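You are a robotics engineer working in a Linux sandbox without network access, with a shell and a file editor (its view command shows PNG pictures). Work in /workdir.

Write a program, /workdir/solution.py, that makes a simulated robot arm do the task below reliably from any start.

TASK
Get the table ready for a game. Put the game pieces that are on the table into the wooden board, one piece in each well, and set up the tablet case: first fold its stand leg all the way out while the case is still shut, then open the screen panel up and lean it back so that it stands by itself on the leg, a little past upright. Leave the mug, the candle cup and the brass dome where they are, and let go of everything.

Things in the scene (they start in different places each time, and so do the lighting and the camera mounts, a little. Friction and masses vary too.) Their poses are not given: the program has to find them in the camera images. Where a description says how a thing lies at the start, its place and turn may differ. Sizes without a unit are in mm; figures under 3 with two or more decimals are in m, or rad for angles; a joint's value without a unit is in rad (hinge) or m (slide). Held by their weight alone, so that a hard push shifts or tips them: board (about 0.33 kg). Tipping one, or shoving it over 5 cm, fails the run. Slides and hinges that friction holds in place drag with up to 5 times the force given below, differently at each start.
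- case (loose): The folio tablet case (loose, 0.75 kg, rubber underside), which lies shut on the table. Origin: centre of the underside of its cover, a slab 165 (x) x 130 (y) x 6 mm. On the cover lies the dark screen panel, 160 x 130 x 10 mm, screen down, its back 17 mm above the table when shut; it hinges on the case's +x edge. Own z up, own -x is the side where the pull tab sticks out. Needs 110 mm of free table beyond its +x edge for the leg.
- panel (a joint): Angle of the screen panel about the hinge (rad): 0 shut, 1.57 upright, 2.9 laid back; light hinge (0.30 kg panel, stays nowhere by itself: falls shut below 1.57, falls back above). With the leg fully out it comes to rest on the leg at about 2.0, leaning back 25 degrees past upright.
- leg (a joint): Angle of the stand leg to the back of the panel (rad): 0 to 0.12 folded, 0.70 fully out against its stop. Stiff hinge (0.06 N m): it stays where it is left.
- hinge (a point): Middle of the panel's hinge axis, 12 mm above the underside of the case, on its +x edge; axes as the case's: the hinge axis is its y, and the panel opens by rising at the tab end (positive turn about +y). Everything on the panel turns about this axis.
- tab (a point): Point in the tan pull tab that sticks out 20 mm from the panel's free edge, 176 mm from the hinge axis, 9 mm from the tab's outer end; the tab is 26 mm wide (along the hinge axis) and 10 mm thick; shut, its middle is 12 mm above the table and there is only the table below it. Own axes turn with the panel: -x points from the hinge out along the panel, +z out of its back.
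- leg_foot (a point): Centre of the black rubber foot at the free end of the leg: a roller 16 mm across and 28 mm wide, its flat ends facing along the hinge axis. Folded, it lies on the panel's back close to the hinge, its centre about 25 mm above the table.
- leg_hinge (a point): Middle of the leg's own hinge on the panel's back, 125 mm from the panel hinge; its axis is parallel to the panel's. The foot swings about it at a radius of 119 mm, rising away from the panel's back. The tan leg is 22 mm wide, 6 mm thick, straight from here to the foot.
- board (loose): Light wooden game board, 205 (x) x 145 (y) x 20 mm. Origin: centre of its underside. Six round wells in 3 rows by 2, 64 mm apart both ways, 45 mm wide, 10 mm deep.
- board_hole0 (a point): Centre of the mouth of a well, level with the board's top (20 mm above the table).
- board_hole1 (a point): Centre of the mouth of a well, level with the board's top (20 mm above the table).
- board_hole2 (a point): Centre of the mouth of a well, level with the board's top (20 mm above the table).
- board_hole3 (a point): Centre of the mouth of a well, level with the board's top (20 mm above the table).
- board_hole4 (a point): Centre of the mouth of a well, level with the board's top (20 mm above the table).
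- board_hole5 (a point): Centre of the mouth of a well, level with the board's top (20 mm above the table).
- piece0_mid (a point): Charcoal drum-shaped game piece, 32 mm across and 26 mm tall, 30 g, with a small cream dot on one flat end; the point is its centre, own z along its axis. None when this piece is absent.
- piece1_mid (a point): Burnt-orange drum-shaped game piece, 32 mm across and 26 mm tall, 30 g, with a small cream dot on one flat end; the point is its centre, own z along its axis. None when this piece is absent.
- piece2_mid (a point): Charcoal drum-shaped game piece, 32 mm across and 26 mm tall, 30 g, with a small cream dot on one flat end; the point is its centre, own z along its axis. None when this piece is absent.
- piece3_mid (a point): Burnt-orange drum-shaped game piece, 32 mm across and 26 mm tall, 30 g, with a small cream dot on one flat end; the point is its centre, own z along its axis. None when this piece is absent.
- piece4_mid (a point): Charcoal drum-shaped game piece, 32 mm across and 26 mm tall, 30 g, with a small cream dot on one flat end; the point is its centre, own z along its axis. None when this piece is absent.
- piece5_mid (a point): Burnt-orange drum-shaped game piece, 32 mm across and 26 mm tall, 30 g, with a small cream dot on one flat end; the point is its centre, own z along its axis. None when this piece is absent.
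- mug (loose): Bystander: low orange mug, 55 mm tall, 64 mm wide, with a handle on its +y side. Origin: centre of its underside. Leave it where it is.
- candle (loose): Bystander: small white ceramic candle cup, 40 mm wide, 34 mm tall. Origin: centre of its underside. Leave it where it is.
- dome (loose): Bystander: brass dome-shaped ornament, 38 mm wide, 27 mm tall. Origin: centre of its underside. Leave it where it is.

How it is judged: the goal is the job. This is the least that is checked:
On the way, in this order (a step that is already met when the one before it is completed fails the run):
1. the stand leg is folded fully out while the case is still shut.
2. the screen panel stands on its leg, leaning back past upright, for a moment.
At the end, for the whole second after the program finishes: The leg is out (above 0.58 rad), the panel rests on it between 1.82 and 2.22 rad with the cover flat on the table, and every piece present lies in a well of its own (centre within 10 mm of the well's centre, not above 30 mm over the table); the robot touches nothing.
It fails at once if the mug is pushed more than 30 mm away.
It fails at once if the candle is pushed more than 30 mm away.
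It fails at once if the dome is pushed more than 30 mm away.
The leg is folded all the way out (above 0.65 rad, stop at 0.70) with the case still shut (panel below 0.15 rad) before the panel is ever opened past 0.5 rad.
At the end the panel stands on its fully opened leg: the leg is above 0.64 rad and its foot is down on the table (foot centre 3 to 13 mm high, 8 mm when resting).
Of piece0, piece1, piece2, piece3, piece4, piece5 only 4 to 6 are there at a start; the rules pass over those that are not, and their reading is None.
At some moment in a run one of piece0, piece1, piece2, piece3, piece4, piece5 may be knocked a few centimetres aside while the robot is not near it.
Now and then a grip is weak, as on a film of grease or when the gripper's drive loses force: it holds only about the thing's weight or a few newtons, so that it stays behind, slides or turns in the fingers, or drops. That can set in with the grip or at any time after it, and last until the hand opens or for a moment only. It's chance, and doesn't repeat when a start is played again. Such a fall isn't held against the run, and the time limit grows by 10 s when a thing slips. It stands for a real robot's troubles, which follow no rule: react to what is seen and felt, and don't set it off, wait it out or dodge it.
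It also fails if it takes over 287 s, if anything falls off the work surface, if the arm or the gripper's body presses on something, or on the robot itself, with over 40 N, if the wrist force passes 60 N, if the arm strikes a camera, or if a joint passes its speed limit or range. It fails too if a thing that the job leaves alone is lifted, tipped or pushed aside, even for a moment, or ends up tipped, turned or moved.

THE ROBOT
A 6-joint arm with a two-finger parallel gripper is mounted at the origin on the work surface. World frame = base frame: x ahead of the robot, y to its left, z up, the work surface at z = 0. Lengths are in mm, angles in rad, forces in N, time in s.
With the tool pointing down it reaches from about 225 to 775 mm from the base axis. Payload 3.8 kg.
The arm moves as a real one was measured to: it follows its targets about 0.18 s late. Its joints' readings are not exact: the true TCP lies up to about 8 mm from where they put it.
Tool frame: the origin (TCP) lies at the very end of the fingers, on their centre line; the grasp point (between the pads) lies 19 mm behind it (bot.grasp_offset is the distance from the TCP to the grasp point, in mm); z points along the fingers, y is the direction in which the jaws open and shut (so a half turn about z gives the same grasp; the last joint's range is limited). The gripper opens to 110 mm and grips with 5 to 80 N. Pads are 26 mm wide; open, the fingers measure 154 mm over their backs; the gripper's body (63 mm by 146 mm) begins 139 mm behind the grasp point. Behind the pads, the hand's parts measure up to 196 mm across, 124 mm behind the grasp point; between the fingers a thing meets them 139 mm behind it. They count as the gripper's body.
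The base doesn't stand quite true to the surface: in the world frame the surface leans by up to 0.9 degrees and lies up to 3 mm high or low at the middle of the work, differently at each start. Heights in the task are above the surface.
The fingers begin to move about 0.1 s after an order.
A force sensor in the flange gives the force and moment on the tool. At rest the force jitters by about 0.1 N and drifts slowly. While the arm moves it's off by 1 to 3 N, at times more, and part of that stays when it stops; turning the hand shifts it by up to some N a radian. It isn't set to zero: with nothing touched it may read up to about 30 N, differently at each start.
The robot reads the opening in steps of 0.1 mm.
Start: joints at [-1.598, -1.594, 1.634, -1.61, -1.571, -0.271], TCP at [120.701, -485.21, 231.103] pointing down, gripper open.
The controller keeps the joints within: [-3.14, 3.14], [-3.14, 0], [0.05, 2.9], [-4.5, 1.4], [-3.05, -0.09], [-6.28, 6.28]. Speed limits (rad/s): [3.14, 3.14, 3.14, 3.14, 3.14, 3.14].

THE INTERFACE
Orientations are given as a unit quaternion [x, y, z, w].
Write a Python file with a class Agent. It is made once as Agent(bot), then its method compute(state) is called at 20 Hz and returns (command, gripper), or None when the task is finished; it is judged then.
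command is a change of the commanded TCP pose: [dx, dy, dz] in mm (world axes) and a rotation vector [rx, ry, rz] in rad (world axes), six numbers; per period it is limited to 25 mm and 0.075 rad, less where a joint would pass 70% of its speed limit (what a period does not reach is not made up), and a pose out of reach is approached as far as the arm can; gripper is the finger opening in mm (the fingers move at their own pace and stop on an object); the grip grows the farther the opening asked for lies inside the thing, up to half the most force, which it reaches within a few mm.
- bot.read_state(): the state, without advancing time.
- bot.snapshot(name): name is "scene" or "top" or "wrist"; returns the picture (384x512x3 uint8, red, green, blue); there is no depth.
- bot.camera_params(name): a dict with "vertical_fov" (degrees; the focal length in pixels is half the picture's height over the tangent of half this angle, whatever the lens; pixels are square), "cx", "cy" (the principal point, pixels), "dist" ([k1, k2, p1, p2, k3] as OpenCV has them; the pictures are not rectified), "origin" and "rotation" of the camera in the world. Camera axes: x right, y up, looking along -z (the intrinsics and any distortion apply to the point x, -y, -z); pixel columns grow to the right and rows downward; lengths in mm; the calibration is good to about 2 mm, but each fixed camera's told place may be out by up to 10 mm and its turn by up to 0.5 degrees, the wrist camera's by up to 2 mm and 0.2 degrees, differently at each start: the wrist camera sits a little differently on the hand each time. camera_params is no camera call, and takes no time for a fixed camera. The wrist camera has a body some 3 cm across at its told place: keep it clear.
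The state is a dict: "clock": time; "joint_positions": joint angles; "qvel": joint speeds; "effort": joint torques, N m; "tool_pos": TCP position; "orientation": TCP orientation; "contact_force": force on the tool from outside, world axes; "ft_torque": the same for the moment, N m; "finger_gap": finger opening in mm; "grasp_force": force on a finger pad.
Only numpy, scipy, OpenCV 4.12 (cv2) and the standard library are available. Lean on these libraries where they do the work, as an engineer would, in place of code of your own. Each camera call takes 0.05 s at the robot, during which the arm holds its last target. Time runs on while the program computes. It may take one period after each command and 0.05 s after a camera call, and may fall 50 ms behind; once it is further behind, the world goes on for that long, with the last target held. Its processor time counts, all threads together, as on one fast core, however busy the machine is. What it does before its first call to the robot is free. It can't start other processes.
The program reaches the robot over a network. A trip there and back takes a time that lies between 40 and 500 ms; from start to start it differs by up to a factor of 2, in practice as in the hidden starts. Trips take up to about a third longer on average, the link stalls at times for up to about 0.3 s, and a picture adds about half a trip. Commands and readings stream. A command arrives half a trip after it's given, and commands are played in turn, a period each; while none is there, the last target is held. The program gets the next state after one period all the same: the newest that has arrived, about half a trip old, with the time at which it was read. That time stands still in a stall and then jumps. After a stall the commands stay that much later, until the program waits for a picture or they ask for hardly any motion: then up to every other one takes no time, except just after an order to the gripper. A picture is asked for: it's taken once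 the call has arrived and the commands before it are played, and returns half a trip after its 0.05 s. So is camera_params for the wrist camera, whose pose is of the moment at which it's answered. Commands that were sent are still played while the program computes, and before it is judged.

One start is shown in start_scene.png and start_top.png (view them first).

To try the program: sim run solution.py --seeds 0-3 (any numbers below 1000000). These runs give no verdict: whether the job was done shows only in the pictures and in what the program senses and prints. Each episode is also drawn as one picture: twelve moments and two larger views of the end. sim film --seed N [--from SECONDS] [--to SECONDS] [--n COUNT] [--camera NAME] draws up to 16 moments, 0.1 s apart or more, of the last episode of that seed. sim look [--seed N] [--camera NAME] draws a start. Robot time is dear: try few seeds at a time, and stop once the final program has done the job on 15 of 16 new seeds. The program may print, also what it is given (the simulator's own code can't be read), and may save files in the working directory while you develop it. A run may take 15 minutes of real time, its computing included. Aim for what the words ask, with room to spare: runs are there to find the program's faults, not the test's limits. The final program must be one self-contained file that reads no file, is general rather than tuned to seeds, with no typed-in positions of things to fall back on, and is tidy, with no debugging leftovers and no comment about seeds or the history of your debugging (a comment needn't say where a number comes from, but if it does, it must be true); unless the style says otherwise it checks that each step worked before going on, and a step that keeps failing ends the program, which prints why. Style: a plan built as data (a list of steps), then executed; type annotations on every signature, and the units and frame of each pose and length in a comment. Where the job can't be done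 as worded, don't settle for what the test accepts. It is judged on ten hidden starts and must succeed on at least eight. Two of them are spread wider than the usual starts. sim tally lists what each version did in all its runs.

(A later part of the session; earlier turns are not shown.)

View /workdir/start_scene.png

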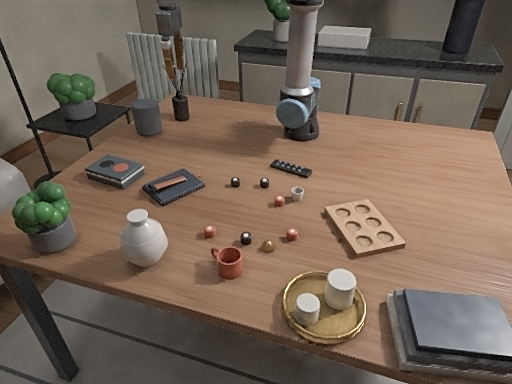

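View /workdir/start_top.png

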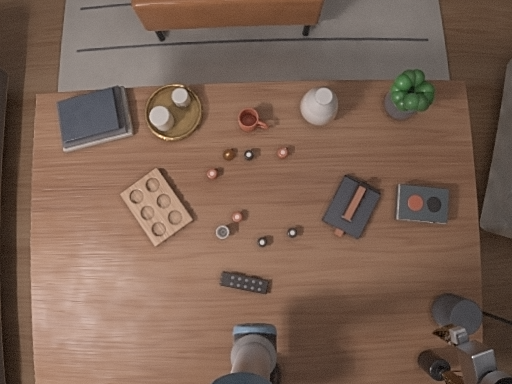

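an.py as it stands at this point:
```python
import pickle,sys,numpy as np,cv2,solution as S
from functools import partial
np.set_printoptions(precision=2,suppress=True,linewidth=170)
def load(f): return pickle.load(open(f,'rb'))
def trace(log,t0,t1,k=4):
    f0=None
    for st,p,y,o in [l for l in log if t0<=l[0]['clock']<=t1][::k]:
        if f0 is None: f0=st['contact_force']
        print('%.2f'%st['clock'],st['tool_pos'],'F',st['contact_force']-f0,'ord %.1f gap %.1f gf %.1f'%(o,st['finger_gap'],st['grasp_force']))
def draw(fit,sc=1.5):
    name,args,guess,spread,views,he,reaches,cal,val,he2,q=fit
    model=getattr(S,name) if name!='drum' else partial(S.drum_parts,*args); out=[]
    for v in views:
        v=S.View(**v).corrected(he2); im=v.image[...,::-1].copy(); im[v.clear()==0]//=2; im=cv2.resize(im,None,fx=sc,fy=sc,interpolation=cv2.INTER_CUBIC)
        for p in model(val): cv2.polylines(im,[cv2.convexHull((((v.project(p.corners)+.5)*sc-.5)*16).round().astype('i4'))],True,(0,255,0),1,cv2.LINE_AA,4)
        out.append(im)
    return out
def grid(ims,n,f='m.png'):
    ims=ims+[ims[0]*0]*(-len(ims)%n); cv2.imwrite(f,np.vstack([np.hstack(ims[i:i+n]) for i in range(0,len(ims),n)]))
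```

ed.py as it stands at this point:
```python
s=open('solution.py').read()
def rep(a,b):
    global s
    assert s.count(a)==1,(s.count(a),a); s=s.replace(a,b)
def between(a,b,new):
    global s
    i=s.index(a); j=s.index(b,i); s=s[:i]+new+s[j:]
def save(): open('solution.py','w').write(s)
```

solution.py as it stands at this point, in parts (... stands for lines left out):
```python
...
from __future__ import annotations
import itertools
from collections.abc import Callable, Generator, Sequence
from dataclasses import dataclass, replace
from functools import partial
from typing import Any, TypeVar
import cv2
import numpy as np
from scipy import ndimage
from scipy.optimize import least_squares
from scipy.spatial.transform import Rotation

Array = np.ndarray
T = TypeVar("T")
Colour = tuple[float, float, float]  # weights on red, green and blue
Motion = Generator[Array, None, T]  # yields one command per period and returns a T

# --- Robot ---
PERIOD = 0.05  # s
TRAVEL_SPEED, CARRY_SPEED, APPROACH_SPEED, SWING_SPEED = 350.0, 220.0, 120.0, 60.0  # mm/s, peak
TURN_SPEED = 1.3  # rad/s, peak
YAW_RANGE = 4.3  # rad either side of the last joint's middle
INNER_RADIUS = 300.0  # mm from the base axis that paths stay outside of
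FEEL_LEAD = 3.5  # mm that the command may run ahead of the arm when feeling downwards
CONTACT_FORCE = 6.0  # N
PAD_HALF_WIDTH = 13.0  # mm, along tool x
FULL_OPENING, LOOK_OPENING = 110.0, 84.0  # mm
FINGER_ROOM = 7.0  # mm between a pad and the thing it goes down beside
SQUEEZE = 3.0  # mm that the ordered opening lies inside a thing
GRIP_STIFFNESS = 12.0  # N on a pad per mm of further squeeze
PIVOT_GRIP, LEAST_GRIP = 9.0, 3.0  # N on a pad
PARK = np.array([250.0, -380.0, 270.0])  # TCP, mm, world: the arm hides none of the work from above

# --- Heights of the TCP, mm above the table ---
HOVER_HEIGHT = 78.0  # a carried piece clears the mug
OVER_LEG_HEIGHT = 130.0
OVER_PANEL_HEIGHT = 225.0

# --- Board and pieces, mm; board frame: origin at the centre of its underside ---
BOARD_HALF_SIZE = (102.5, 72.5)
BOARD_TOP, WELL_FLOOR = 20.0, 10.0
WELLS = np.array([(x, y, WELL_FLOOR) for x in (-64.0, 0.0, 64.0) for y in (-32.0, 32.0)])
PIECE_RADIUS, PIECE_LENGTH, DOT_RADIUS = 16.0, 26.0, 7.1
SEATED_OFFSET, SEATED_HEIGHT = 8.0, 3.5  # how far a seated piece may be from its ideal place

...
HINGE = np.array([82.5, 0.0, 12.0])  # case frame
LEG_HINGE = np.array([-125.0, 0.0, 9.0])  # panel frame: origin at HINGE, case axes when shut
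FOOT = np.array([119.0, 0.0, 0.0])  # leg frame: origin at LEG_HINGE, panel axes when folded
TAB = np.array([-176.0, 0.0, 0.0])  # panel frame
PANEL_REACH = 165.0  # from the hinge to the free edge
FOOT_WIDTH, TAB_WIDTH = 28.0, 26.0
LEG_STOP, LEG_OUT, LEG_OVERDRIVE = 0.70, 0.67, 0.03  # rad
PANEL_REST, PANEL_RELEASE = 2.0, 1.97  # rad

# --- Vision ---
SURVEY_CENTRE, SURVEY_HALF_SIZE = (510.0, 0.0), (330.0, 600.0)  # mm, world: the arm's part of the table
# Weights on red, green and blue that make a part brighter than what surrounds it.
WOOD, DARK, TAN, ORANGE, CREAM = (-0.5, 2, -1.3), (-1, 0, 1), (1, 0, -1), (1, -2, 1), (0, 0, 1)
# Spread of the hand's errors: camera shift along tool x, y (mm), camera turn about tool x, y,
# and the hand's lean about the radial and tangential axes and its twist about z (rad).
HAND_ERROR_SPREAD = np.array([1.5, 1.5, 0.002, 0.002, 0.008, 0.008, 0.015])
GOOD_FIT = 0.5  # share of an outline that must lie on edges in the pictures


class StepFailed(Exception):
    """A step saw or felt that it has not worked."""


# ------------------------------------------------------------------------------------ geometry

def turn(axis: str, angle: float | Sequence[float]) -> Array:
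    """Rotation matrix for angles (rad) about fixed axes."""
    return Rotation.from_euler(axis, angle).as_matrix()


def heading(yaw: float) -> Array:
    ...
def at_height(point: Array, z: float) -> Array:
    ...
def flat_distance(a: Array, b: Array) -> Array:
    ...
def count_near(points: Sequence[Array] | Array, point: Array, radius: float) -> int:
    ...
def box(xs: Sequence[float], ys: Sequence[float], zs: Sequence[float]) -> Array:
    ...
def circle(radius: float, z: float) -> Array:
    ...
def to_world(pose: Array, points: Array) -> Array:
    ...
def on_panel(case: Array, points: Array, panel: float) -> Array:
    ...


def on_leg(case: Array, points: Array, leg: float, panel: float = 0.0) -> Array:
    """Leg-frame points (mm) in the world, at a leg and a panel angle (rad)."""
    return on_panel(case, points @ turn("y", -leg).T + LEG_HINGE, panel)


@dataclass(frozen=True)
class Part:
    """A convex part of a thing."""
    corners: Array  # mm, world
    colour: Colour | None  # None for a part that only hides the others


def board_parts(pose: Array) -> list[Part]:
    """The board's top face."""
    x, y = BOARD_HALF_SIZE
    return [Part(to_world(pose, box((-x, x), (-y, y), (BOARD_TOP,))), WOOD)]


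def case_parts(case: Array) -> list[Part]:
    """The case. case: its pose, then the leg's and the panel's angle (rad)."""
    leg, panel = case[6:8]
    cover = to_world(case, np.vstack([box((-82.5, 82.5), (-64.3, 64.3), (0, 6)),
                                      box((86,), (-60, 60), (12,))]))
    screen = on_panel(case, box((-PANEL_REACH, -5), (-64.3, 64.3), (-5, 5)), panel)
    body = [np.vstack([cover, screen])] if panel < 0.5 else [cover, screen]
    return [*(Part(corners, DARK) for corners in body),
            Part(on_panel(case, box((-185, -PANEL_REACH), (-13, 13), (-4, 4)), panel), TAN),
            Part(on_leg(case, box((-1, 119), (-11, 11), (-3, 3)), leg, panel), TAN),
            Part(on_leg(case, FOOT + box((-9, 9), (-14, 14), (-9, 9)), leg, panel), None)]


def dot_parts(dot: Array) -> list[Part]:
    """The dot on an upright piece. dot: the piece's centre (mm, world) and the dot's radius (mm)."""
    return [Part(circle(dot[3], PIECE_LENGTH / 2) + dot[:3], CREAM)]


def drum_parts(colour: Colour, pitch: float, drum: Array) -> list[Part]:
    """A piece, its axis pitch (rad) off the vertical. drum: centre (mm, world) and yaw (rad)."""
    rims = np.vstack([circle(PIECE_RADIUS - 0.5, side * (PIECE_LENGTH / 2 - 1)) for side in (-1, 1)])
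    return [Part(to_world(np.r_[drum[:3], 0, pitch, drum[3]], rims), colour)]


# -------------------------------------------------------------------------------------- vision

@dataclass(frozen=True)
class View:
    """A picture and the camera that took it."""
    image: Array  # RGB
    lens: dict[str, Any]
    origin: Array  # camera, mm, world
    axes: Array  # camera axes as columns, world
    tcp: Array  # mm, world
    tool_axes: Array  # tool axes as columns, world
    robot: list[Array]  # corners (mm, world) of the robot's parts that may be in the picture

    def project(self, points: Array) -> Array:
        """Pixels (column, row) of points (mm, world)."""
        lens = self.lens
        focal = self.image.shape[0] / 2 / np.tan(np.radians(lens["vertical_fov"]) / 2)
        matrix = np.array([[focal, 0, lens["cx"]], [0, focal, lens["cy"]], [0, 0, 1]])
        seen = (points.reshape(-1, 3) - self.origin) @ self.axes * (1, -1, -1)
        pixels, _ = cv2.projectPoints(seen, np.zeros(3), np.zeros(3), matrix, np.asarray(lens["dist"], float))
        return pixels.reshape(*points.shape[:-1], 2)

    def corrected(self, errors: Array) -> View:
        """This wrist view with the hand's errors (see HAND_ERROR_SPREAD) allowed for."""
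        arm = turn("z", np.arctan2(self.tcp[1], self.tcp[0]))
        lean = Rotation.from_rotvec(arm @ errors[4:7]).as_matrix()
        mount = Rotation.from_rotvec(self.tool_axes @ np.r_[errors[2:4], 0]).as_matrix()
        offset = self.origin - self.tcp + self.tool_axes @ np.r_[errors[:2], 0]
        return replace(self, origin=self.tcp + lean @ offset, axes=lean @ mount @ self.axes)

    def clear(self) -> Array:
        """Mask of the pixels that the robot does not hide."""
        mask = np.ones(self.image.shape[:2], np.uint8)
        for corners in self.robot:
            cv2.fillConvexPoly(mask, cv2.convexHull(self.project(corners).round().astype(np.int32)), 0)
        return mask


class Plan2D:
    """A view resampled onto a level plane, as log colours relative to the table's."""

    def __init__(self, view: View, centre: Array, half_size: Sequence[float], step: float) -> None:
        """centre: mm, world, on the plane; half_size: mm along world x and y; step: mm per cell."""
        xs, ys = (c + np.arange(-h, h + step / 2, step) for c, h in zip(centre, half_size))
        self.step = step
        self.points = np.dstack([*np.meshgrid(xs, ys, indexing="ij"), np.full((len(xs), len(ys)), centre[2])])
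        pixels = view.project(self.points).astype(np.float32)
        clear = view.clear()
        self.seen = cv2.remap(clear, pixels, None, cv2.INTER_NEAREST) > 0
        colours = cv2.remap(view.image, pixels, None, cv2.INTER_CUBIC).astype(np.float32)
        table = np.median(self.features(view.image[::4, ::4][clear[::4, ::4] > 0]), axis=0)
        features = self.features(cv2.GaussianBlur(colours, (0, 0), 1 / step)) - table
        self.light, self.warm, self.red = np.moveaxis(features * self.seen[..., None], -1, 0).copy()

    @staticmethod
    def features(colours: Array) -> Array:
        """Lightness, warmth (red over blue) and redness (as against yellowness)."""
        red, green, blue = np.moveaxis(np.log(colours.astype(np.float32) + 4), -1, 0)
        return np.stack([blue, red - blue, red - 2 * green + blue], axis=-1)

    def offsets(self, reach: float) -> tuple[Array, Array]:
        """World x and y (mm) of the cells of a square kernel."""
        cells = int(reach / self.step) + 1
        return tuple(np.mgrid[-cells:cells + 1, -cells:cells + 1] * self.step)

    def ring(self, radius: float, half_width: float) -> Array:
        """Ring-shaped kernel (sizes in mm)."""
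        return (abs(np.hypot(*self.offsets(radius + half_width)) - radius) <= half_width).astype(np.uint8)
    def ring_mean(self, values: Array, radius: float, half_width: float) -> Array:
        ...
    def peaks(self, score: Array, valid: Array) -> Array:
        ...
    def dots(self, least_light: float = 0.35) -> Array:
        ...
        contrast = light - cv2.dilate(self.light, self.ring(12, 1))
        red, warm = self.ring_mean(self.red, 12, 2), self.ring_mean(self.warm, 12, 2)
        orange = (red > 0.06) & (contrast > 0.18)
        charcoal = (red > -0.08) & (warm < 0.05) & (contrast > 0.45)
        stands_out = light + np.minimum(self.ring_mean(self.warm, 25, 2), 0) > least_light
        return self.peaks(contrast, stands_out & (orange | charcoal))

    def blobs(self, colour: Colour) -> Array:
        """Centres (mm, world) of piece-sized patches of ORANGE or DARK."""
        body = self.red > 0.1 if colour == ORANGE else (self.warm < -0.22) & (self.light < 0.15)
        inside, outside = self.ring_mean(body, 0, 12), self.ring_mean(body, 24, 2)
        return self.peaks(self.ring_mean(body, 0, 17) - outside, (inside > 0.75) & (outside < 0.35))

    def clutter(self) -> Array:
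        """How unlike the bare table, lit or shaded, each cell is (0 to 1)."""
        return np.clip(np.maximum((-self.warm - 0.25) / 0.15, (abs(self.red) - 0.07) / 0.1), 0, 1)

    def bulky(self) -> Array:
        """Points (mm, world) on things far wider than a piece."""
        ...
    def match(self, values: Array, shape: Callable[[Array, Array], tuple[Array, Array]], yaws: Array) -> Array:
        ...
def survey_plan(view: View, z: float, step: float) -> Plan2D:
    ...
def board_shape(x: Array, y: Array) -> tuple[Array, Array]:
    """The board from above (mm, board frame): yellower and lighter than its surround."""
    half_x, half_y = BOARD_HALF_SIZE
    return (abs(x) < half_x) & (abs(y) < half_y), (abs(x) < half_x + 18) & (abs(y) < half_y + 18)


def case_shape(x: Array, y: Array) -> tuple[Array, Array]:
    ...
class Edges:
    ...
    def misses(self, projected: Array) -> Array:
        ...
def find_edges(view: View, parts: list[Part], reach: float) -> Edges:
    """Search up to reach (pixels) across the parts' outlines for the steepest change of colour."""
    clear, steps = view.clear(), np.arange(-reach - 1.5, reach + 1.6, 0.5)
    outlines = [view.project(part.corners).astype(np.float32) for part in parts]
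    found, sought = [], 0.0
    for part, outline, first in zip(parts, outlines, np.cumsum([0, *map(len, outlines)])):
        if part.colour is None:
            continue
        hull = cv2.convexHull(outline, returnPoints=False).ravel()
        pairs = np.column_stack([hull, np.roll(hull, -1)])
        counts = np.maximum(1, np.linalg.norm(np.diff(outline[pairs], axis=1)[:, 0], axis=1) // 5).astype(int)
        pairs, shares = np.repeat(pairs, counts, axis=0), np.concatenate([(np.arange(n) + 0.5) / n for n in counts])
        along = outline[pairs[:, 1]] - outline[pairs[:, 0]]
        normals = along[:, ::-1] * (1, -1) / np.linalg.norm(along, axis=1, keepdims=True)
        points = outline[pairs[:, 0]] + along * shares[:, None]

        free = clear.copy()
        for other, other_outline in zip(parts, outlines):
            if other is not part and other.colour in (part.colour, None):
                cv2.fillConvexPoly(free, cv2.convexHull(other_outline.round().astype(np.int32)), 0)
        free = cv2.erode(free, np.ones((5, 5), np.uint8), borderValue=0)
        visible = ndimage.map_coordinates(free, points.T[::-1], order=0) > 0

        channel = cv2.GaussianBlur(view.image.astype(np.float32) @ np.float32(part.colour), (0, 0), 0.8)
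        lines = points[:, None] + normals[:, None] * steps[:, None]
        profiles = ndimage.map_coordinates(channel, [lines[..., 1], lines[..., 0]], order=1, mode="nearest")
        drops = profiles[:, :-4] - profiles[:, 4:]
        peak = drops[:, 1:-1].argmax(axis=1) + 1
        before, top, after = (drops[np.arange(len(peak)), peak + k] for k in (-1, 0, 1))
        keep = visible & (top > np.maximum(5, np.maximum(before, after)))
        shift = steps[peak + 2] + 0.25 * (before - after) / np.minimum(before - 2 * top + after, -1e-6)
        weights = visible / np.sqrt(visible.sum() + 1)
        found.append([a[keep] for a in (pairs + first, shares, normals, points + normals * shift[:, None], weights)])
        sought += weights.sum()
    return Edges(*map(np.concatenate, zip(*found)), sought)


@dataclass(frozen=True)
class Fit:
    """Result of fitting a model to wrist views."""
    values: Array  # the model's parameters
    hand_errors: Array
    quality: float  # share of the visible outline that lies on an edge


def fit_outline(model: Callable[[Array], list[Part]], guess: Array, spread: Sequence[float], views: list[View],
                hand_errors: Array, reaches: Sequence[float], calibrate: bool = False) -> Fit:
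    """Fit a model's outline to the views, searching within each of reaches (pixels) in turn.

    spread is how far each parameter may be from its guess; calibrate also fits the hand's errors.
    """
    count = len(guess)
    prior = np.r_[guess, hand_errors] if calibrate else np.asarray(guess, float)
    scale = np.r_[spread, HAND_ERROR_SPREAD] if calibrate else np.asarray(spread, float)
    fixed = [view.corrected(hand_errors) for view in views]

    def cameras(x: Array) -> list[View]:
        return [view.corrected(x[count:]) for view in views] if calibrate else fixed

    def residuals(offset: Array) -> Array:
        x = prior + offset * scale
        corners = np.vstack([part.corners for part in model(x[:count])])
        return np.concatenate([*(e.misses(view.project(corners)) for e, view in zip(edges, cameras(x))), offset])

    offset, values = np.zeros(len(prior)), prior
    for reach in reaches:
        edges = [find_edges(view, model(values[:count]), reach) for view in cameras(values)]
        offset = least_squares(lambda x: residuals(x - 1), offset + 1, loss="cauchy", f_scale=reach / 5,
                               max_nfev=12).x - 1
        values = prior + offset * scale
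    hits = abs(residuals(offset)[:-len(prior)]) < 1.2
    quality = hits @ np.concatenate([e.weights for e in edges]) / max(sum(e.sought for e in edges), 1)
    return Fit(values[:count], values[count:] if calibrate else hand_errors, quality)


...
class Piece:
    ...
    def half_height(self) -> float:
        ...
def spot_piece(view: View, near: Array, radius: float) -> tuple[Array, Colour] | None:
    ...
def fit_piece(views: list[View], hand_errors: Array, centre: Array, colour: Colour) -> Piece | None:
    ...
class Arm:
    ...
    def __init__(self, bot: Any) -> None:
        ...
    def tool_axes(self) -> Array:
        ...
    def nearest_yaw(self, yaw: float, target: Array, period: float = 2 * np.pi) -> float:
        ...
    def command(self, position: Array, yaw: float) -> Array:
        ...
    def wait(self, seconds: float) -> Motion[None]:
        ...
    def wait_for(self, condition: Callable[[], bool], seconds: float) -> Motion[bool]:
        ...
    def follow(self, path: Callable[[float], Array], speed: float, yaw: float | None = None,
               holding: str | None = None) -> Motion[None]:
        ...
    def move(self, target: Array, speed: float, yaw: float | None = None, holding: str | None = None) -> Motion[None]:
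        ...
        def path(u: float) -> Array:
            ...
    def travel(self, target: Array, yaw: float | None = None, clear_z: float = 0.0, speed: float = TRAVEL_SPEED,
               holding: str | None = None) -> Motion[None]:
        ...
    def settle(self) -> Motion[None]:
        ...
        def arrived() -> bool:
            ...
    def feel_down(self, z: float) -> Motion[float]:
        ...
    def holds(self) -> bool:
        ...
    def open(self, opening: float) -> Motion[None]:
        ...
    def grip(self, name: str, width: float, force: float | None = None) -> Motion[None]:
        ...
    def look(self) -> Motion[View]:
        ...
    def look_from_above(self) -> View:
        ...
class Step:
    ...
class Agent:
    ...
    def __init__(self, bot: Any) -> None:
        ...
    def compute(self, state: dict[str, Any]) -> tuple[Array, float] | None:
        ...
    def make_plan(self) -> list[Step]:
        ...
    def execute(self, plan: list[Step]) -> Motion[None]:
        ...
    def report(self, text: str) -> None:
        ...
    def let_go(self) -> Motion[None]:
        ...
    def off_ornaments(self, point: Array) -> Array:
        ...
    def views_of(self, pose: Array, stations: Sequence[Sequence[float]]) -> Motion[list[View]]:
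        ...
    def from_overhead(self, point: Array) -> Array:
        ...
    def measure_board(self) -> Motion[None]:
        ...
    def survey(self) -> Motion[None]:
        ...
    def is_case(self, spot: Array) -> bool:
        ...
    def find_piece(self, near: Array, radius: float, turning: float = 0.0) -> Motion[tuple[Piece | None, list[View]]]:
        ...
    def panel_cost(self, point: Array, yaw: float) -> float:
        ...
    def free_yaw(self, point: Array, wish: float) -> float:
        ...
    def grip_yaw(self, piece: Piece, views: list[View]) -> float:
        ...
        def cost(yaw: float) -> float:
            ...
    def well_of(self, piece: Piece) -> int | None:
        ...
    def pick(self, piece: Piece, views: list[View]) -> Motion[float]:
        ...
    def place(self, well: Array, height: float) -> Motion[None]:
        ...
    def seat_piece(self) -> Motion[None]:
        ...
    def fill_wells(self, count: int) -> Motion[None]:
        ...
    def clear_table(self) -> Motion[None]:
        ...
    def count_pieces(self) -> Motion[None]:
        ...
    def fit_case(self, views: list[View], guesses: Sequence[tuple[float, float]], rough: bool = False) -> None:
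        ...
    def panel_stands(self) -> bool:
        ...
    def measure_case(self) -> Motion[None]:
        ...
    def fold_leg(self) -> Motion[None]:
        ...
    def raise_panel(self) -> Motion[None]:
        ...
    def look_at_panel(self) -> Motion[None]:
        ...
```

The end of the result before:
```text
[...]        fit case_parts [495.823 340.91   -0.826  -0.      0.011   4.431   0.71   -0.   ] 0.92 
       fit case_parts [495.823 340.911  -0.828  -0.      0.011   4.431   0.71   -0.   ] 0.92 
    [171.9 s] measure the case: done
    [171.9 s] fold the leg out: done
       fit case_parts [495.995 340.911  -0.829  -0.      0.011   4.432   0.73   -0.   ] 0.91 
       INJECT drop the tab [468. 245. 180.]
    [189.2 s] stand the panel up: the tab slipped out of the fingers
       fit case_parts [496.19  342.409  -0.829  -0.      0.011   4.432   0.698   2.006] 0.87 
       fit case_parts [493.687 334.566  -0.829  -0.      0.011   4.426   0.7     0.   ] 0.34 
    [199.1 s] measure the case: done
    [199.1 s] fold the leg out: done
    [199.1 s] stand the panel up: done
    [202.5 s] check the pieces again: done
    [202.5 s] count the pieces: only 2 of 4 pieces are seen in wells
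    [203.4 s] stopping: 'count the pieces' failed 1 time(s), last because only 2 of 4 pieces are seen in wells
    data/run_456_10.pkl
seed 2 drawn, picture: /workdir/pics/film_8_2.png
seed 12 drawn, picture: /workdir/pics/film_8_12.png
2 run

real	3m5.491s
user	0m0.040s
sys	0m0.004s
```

```bash
cd /workdir; python3 -c "
from an import *
ims=[]
for f,ts in (('data/run_428_-148.pkl',(80,116)),('data/run_456_10.pkl',(75,104))):
    log,fits,views=load(f)
    sel=[(t,S.View(**v)) for t,v in views if ts[0]<t<ts[1]]
    tops=[x for x in sel if x[1].origin[2]>1000]; wr=[x for x in sel if x[1].origin[2]<1000]
    for t,v in [tops[0],tops[-1]]: ims.append(cv2.resize(v.image[100:292,110:366,::-1],None,fx=2,fy=2,interpolation=cv2.INTER_CUBIC))
    for t,v in wr[:3]+wr[-1:]: im=v.image[...,::-1].copy(); cv2.putText(im,str(t),(5,20),0,.6,(0,255,0)); ims.append(im)
    for x in fits:
        if x[0]=='drum' or x[0]=='dot_parts' and x[-1]<.95: print(x[0],x[1],x[2],x[8],round(x[-1],2))
grid(ims,3)
"
```

View /workdir/m.png

```text
drum ((1, -2, 1), 0.0) [650.24 219.29  11.35   0.  ] [645.51 219.85  27.97   0.39] 0.59
drum ((1, -2, 1), 1.5707963267948966) [650.24 219.29  11.35   0.  ] [648.23 220.78  19.38   0.12] 0.49
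drum ((1, -2, 1), 1.5707963267948966) [650.24 219.29  11.35   0.79] [647.76 218.95  19.46   0.31] 0.34
drum ((1, -2, 1), 1.5707963267948966) [650.24 219.29  11.35   1.57] [645.98 219.52  27.7    1.69] 0.68
drum ((1, -2, 1), 1.5707963267948966) [650.24 219.29  11.35   2.36] [645.43 220.04  28.46   1.78] 0.66
drum ((-1, 0, 1), 0.0) [ 477.82 -167.32    8.12    0.  ] [ 468.03 -171.45   29.46    0.01] 0.48
drum ((-1, 0, 1), 1.5707963267948966) [ 477.82 -167.32    8.12    0.  ] [ 470.04 -170.9    22.88    0.12] 0.41
drum ((-1, 0, 1), 1.5707963267948966) [ 477.82 -167.32    8.12    0.79] [ 469.97 -168.     26.28    0.77] 0.34
drum ((-1, 0, 1), 1.5707963267948966) [ 477.82 -167.32    8.12    1.57] [ 466.54 -169.85   39.95    1.4 ] 0.3
drum ((-1, 0, 1), 1.5707963267948966) [ 477.82 -167.32    8.12    2.36] [ 463.12 -170.04   41.73    2.48] 0.34
drum ((-1, 0, 1), 0.0) [ 473.32 -165.32    8.12    0.  ] [ 472.55 -171.96   24.2     0.05] 0.37
drum ((-1, 0, 1), 1.5707963267948966) [ 473.32 -165.32    8.12    0.  ] [ 476.02 -168.02   19.04    0.05] 0.42
drum ((-1, 0, 1), 1.5707963267948966) [ 473.32 -165.32    8.12    0.79] [ 470.72 -173.46   29.11    0.61] 0.31
drum ((-1, 0, 1), 1.5707963267948966) [ 473.32 -165.32    8.12    1.57] [ 471.52 -169.92   20.07    1.7 ] 0.4
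drum ((-1, 0, 1), 1.5707963267948966) [ 473.32 -165.32    8.12    2.36] [ 473.52 -174.     33.57    2.24] 0.31
drum ((-1, 0, 1), 0.0) [ 474.32 -172.32    8.12    0.  ] [ 469.06 -167.29   30.45    0.  ] 0.44
drum ((-1, 0, 1), 1.5707963267948966) [ 474.32 -172.32    8.12    0.  ] [ 474.84 -169.03   28.27    0.34] 0.46
drum ((-1, 0, 1), 1.5707963267948966) [ 474.32 -172.32    8.12    0.79] [ 471.24 -162.51   40.83    0.59] 0.34
drum ((-1, 0, 1), 1.5707963267948966) [ 474.32 -172.32    8.12    1.57] [ 469.2  -171.38   22.68    1.61] 0.43
drum ((-1, 0, 1), 1.5707963267948966) [ 474.32 -172.32    8.12    2.36] [ 467.24 -165.6    34.68    2.54] 0.39
```

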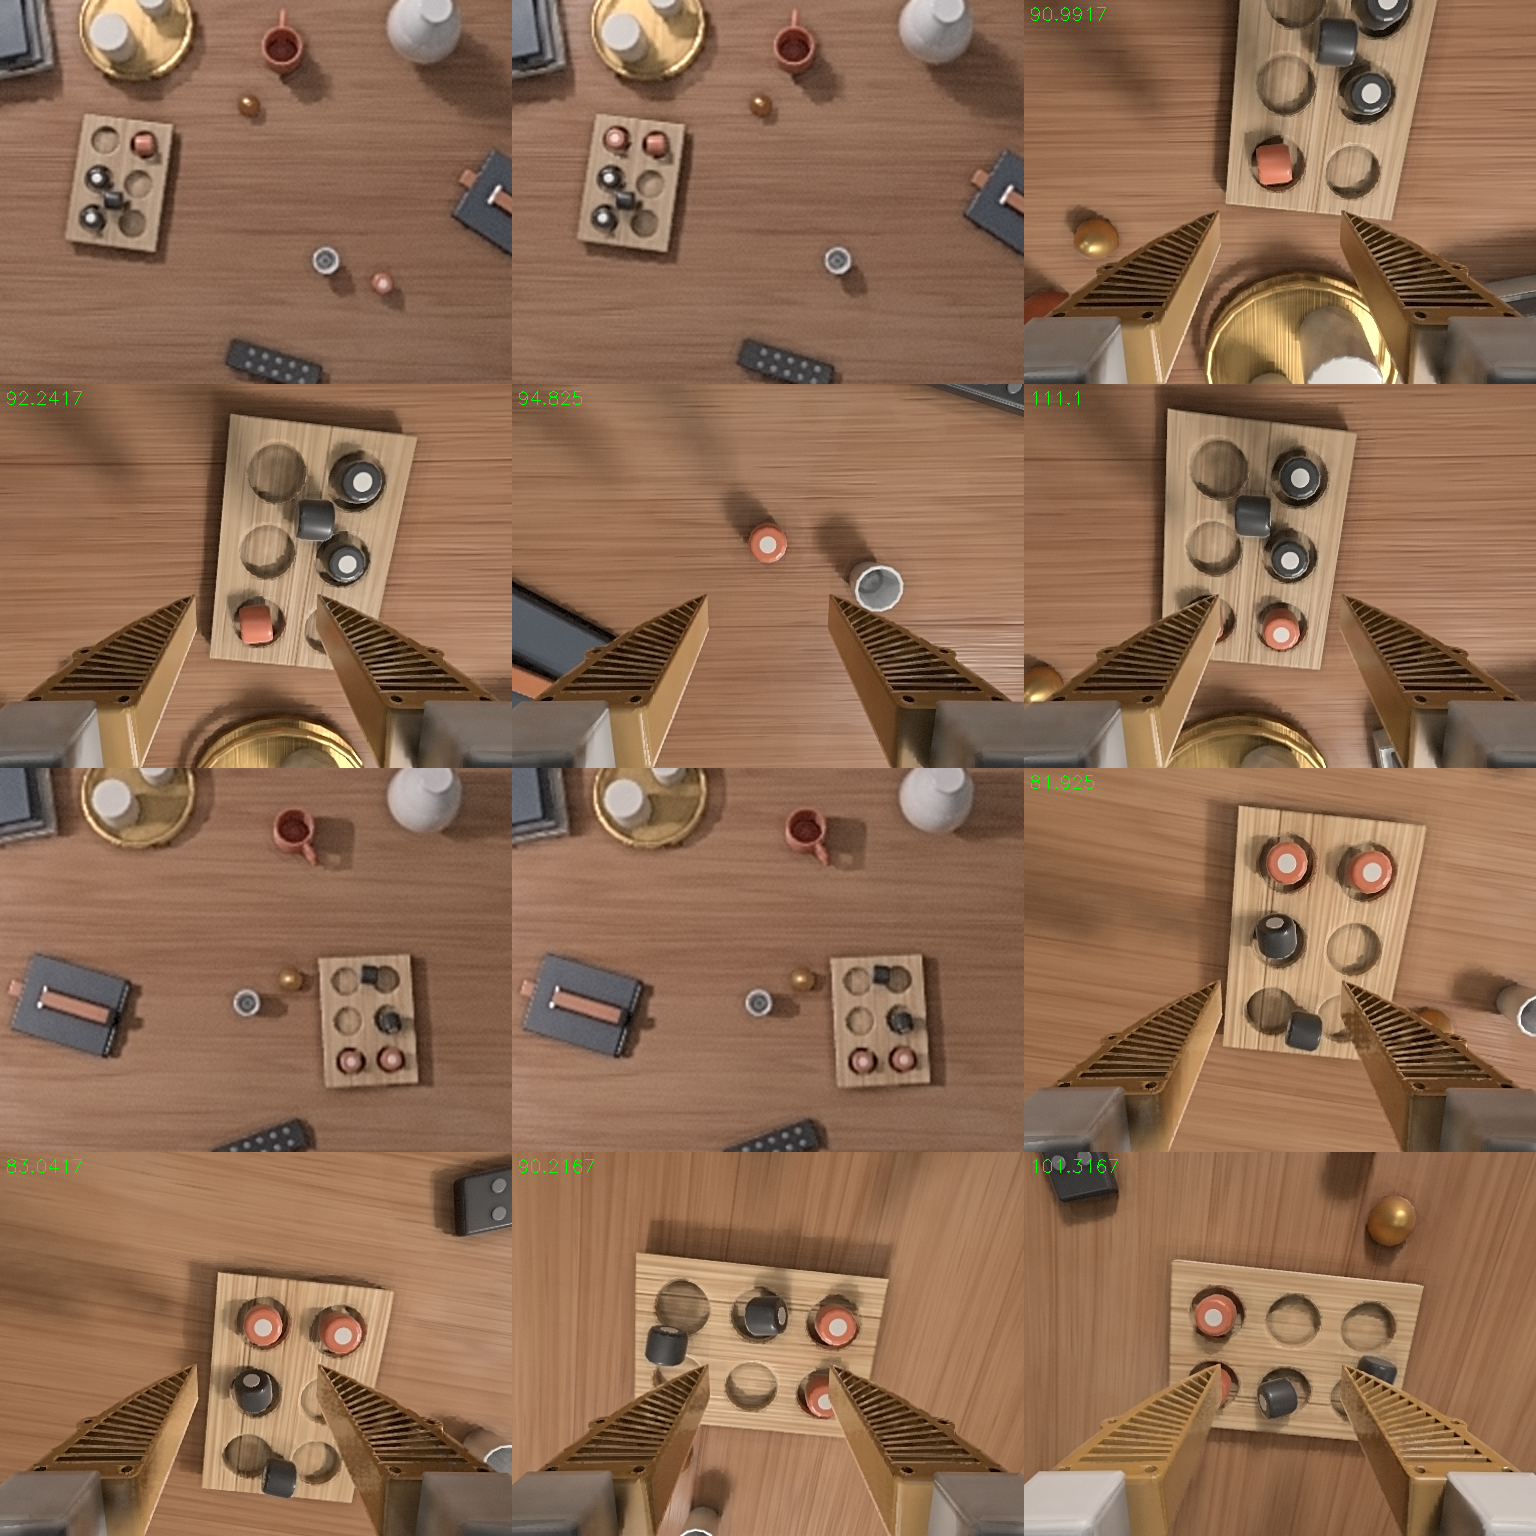

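```bash
cd /workdir; python3 - <<'E'
from ed import *
rep('''Colour = tuple[float, float, float]  # weights on red, green and blue
''','''Colour = tuple[float, float, float, float]  # weights on red, green and blue, and a floor for their sum
''')
between('''# Weights on red, green and blue that make''','''# Spread of the hand''','''# Colour channels in which a part is brighter than its surround; a floor evens out the surround's shadows.
WOOD, CREAM = (-0.5, 2, -1.3, -np.inf), (0, 0, 1, -np.inf)
SLATE, TAN = (-1, 0, 1, -np.inf), (1, 0, -1, -np.inf)
CHARCOAL, ORANGE = (-1, 0, 1, -42), (1, -2, 1, 5)
''')
rep("Part(corners, DARK)","Part(corners, SLATE)")
rep('''        channel = cv2.GaussianBlur(view.image.astype(np.float32) @ np.float32(part.colour), (0, 0), 0.8)
''','''        channel = np.maximum(view.image.astype(np.float32) @ np.float32(part.colour[:3]), part.colour[3])
        channel = cv2.GaussianBlur(channel, (0, 0), 0.8)
''')
between('''def drum_parts(''','''# ------------''','''def drum_parts(colour: Colour, drum: Array) -> list[Part]:
    """A piece's bevelled body. drum: its centre (mm, world), then its axis's pitch and yaw (rad)."""
    rims = np.vstack([circle(radius, side * z) for radius, z in ((13.0, 12.5), (15.3, 10.0)) for side in (-1, 1)])
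    return [Part(to_world(np.r_[drum[:3], 0, drum[3:5]], rims), colour)]


''')
between('''    def blobs(self''','''    def clutter(''','''    def body(self, colour: Colour) -> Array:
        """Mask of the cells that have a piece's colour, ORANGE or CHARCOAL."""
        return self.red > 0.08 if colour == ORANGE else (self.warm < -0.1) & (self.light < 0.1)

    def blobs(self, body: Array) -> Array:
        """Centres (mm, world) of the patches of a mask that are about a piece's size."""
        inside, outside = self.ring_mean(body, 0, 11), self.ring_mean(body, 25, 2)
        return self.peaks(self.ring_mean(body, 0, 16) - outside, (inside > 0.55) & (outside < 0.5))

''')
between('''@dataclass(frozen=True)
class Piece''','''# ------------''','''@dataclass(frozen=True)
class Piece:
    """A piece as the wrist camera found it."""
    centre: Array  # mm, world
    pitch: float = 0.0  # rad between its axis and the vertical, 0 to pi/2
    axis_yaw: float = 0.0  # rad, world

    def stands(self) -> bool:
        """Whether it is on one of its flat ends."""
        return self.pitch < 0.25

    def lies(self) -> bool:
        """Whether it is flat on its side."""
        return self.pitch > np.pi / 2 - 0.25

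    def half_height(self) -> float:
        """Height of the centre above the lowest point, mm."""
        if self.stands() or self.lies():
            return PIECE_LENGTH / 2 if self.stands() else PIECE_RADIUS
        return PIECE_LENGTH / 2 * np.cos(self.pitch) + PIECE_RADIUS * np.sin(self.pitch)


@dataclass(frozen=True)
class Spot:
    """A piece as one picture suggests it."""
    point: Array  # mm, world: on the line of sight to its dot, or else to its centre
    colour: Colour
    dotted: bool


def spot_piece(view: View, near: Array, radius: float) -> Spot | None:
    """The piece nearest a point (mm, world) and within a radius (mm) of it."""
    plan = Plan2D(view, near, (radius + 28, radius + 28), 1.0)
    dots, orange = plan.dots(least_light=0.05), plan.points[plan.ring_mean(plan.red, 12, 2) > 0.06]
    spots = [Spot(dot, ORANGE if count_near(orange, dot, 1.5) else CHARCOAL, True) for dot in dots]
    spots += [Spot(blob, colour, False) for colour in (ORANGE, CHARCOAL) for blob in plan.blobs(plan.body(colour))
              if not count_near(dots, blob, 22)]
    spot = min(spots, key=lambda spot: flat_distance(spot.point, near), default=None)
    return spot if spot and flat_distance(spot.point, near) < radius else None


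def fit_by_dot(views: list[View], hand_errors: Array, spot: Spot) -> Piece | None:
    """Measure a piece that stands with its dot up."""
    guess = np.r_[spot.point - (0, 0, PIECE_LENGTH / 2), DOT_RADIUS]
    fit = fit_outline(dot_parts, guess, (10, 10, 20, 1), views, hand_errors, (12, 6, 3))
    return Piece(fit.values[:3]) if fit.quality > 0.7 and abs(fit.values[3] - DOT_RADIUS) < 0.9 else None


def fit_by_body(views: list[View], hand_errors: Array, spot: Spot) -> Piece | None:
    """Measure a piece that may be turned any way."""
    model, spread = partial(drum_parts, spot.colour), (10, 10, 20, 1, 1)
    centre = fit_outline(model, np.r_[spot.point, 0, 0], (20, 20, 30, 1e-5, 1e-5), views, hand_errors, (14, 8)).values[:3]
    axes = [(0.1, 0.0), *((np.pi / 2, n * np.pi / 4) for n in range(4)), *((0.7, n * np.pi / 2) for n in range(4))]
    fit = min((fit_outline(model, np.r_[centre, axis], spread, views, hand_errors, (5, 4, 3)) for axis in axes),
              key=lambda fit: fit.miss)
    if fit.quality < GOOD_FIT:
        return None
    return Piece(fit.values[:3], np.arccos(abs(np.cos(fit.values[3]))), fit.values[4])


''')
rep('''    quality: float  # share of the visible outline that lies on an edge
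''','''    quality: float  # share of the visible outline that lies on an edge
    miss: float  # mean distance from the outline to the edges, pixels, each counted up to 2
''')
between('''    hits = abs(residuals''','''@dataclass''','''    misses, weights = abs(residuals(offset)[:-len(prior)]), np.concatenate([e.weights for e in edges])
    weights /= max(sum(e.sought for e in edges), 1)
    return Fit(values[:count], values[count:] if calibrate else hand_errors,
               (misses < 1.2) @ weights, 2 - np.maximum(2 - misses, 0) @ weights)


''')
save()
E
cat > t_drum.py <<'E'
from an import *
import time
ims=[]
def run(f,pairs):
    log,fits,views=load(f); he=fits[0][9]; b=fits[0][8]
    V={round(t):S.View(**v) for t,v in views if v['origin'][2]<1000}
    for (t1,t2),near in pairs:
        vs=[V[t1],V[t2]]; t=time.process_time()
        sp=S.spot_piece(vs[0].corrected(he),np.r_[near,b[2]+26],40)
        if sp is None: print('none',t1,near); continue
        p=S.fit_by_body(vs,he,sp); d=S.fit_by_dot(vs,he,sp) if sp.dotted else None
        print(t1,sp,'\n   ',p,d,round(time.process_time()-t,2))
        if p is None: continue
        print('    board frame',(p.centre-b[:3])@S.turn('xyz',b[3:6]))
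        for v in vs:
            v=v.corrected(he); c=v.project(p.centre).astype(int); im=cv2.resize(v.image[...,::-1],None,fx=4,fy=4,interpolation=cv2.INTER_CUBIC)
            q=S.drum_parts(0,np.r_[p.centre,*p._ax])[0].corners
            cv2.polylines(im,[cv2.convexHull(((v.project(q)+.5)*4-.5).round().astype('i4'))],True,(0,255,0),1)
            ims.append(cv2.getRectSubPix(im,(256,256),(c*4).astype(float)))
fo=S.fit_outline; allf=[]
def f2(*a,**k):
    r=fo(*a,**k); allf.append(r); return r
S.fit_outline=f2
fb=S.fit_by_body
def fb2(*a):
    allf.clear(); p=fb(*a); b=min(allf[1:],key=lambda f:f.miss)
    print('    ',[(round(float(f.values[3]),2),round(float(f.values[4]),1),round(float(f.miss),2)) for f in allf[1:]],'q',round(b.quality,2))
    if p: object.__setattr__(p,'_ax',b.values[3:5])
    return p
S.fit_by_body=fb2
if __name__=='__main__':
    run('data/run_428_-148.pkl',[((91,92),(646,219)),((91,92),(555,255)),((91,92),(590,295)),((110,111),(555,255)),((110,111),(655,285))])
    run('data/run_456_10.pkl',[((82,83),(472,-170)),((89,90),(472,-170)),((100,101),(472,-170)),((82,83),(545,-145)),((89,90),(545,-145)),((82,83),(412,-110))])
    grid(ims,6)
E
python3 t_drum.py
```

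View /workdir/m.png

```text
     [(0.45, 0.4, 0.82), (1.81, -0.0, 0.95), (2.49, 0.2, 1.14), (1.63, 1.7, 0.51), (1.48, 1.7, 0.77), (0.71, 0.2, 0.99), (-0.0, 2.6, 1.1), (1.31, 3.4, 0.94), (1.45, 4.8, 0.44)] q 0.92
91 Spot(point=array([649.  , 220.  ,  24.11]), colour=(1, -2, 1, 5), dotted=False) 
    Piece(centre=array([646.15, 219.18,  27.91]), pitch=np.float64(1.4521375903922937), axis_yaw=np.float64(4.811888730567778)) None 0.67
    board frame [-62.    35.09  28.74]
     [(0.06, 0.3, 1.33), (1.7, -0.0, 1.1), (1.67, 0.7, 1.56), (1.48, 1.5, 0.47), (1.99, 3.0, 1.13), (1.16, -0.2, 1.17), (1.35, 1.5, 0.74), (0.4, 3.5, 1.31), (1.66, 4.7, 0.47)] q 0.96
91 Spot(point=array([553.  , 266.  ,  24.11]), colour=(-1, 0, 1, -42), dotted=False) 
    Piece(centre=array([557.38, 266.56,  33.94]), pitch=np.float64(1.479402660067614), axis_yaw=np.float64(4.657288177187137)) None 0.99
    board frame [31.89 -0.86 36.18]
     [(0.23, -1.4, 1.09), (1.54, 0.0, 1.43), (1.74, 1.0, 1.31), (1.43, 1.6, 1.29), (2.16, 2.2, 1.22), (0.98, -0.2, 1.27), (0.55, 1.8, 1.29), (0.45, 3.2, 1.0), (0.84, 4.8, 1.16)] q 0.61
91 Spot(point=array([590.  , 296.  ,  24.11]), colour=(-1, 0, 1, -42), dotted=True) 
    Piece(centre=array([597.35, 294.27,  19.88]), pitch=np.float64(0.4505788484570581), axis_yaw=np.float64(3.184675608127441)) Piece(centre=array([592.62, 293.57,  20.68]), pitch=0.0, axis_yaw=0.0) 0.69
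    board frame [ -4.2  -33.47  22.14]
     [(0.12, 0.8, 1.19), (1.61, 0.1, 1.25), (1.53, 1.5, 0.78), (1.53, 1.5, 0.36), (1.77, 2.7, 1.43), (1.23, -0.2, 1.17), (0.13, 0.9, 1.19), (1.09, 3.1, 1.14), (1.4, 4.7, 0.55)] q 0.95
110 Spot(point=array([554.  , 261.  ,  24.11]), colour=(-1, 0, 1, -42), dotted=False) 
    Piece(centre=array([557.32, 265.17,  32.98]), pitch=np.float64(1.5349339983327188), axis_yaw=np.float64(1.5167624857908604)) None 0.62
    board frame [31.79  0.53 35.2 ]
     [(-0.11, -0.1, 0.58), (2.01, 0.0, 0.91), (1.57, 0.5, 1.21), (1.36, 1.8, 0.92), (1.48, 2.1, 1.14), (0.21, 0.1, 0.75), (0.12, 2.5, 0.53), (0.96, 3.3, 0.82), (-0.02, 4.2, 0.66)] q 0.88
110 Spot(point=array([657.  , 284.  ,  24.11]), colour=(1, -2, 1, 5), dotted=True) 
    Piece(centre=array([657.56, 285.15,  22.45]), pitch=np.float64(0.11665574579721463), axis_yaw=np.float64(2.5146578475127295)) Piece(centre=array([656.76, 285.46,  21.52]), pitch=0.0, axis_yaw=0.0) 0.68
    board frame [-65.09 -31.85  24.06]
     [(0.34, 0.2, 0.99), (2.01, 0.0, 0.98), (2.16, 0.4, 0.85), (1.87, 1.8, 1.11), (1.42, 2.0, 1.04), (0.41, 0.1, 0.97), (0.24, 1.7, 1.06), (0.93, 3.5, 0.79), (1.25, 4.9, 1.14)] q 0.78
82 Spot(point=array([ 476.  , -168.  ,   21.12]), colour=(-1, 0, 1, -42), dotted=False) 
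    Piece(centre=array([ 471.18, -171.53,   23.61]), pitch=np.float64(0.9342089335513375), axis_yaw=np.float64(3.450659750314305)) None 0.6
    board frame [ 6.44 33.6  28.87]
Traceback (most recent call last):
  File "/workdir/t_drum.py", line 33, in <module>
    run('data/run_456_10.pkl',[((82,83),(472,-170)),((89,90),(472,-170)),((100,101),(472,-170)),((82,83),(545,-145)),((89,90),(545,-145)),((82,83),(412,-110))])
    ~~~^^^^^^^^^^^^^^^^^^^^^^^^^^^^^^^^^^^^^^^^^^^^^^^^^^^^^^^^^^^^^^^^^^^^^^^^^^^^^^^^^^^^^^^^^^^^^^^^^^^^^^^^^^^^^^^^^^^^^^^^^^^^^^^^^^^^^^^^^^^^^^^^^^^^^^^^^
  File "/workdir/t_drum.py", line 8, in run
    vs=[V[t1],V[t2]]; t=time.process_time()
        ~^^^^
KeyError: 89
```

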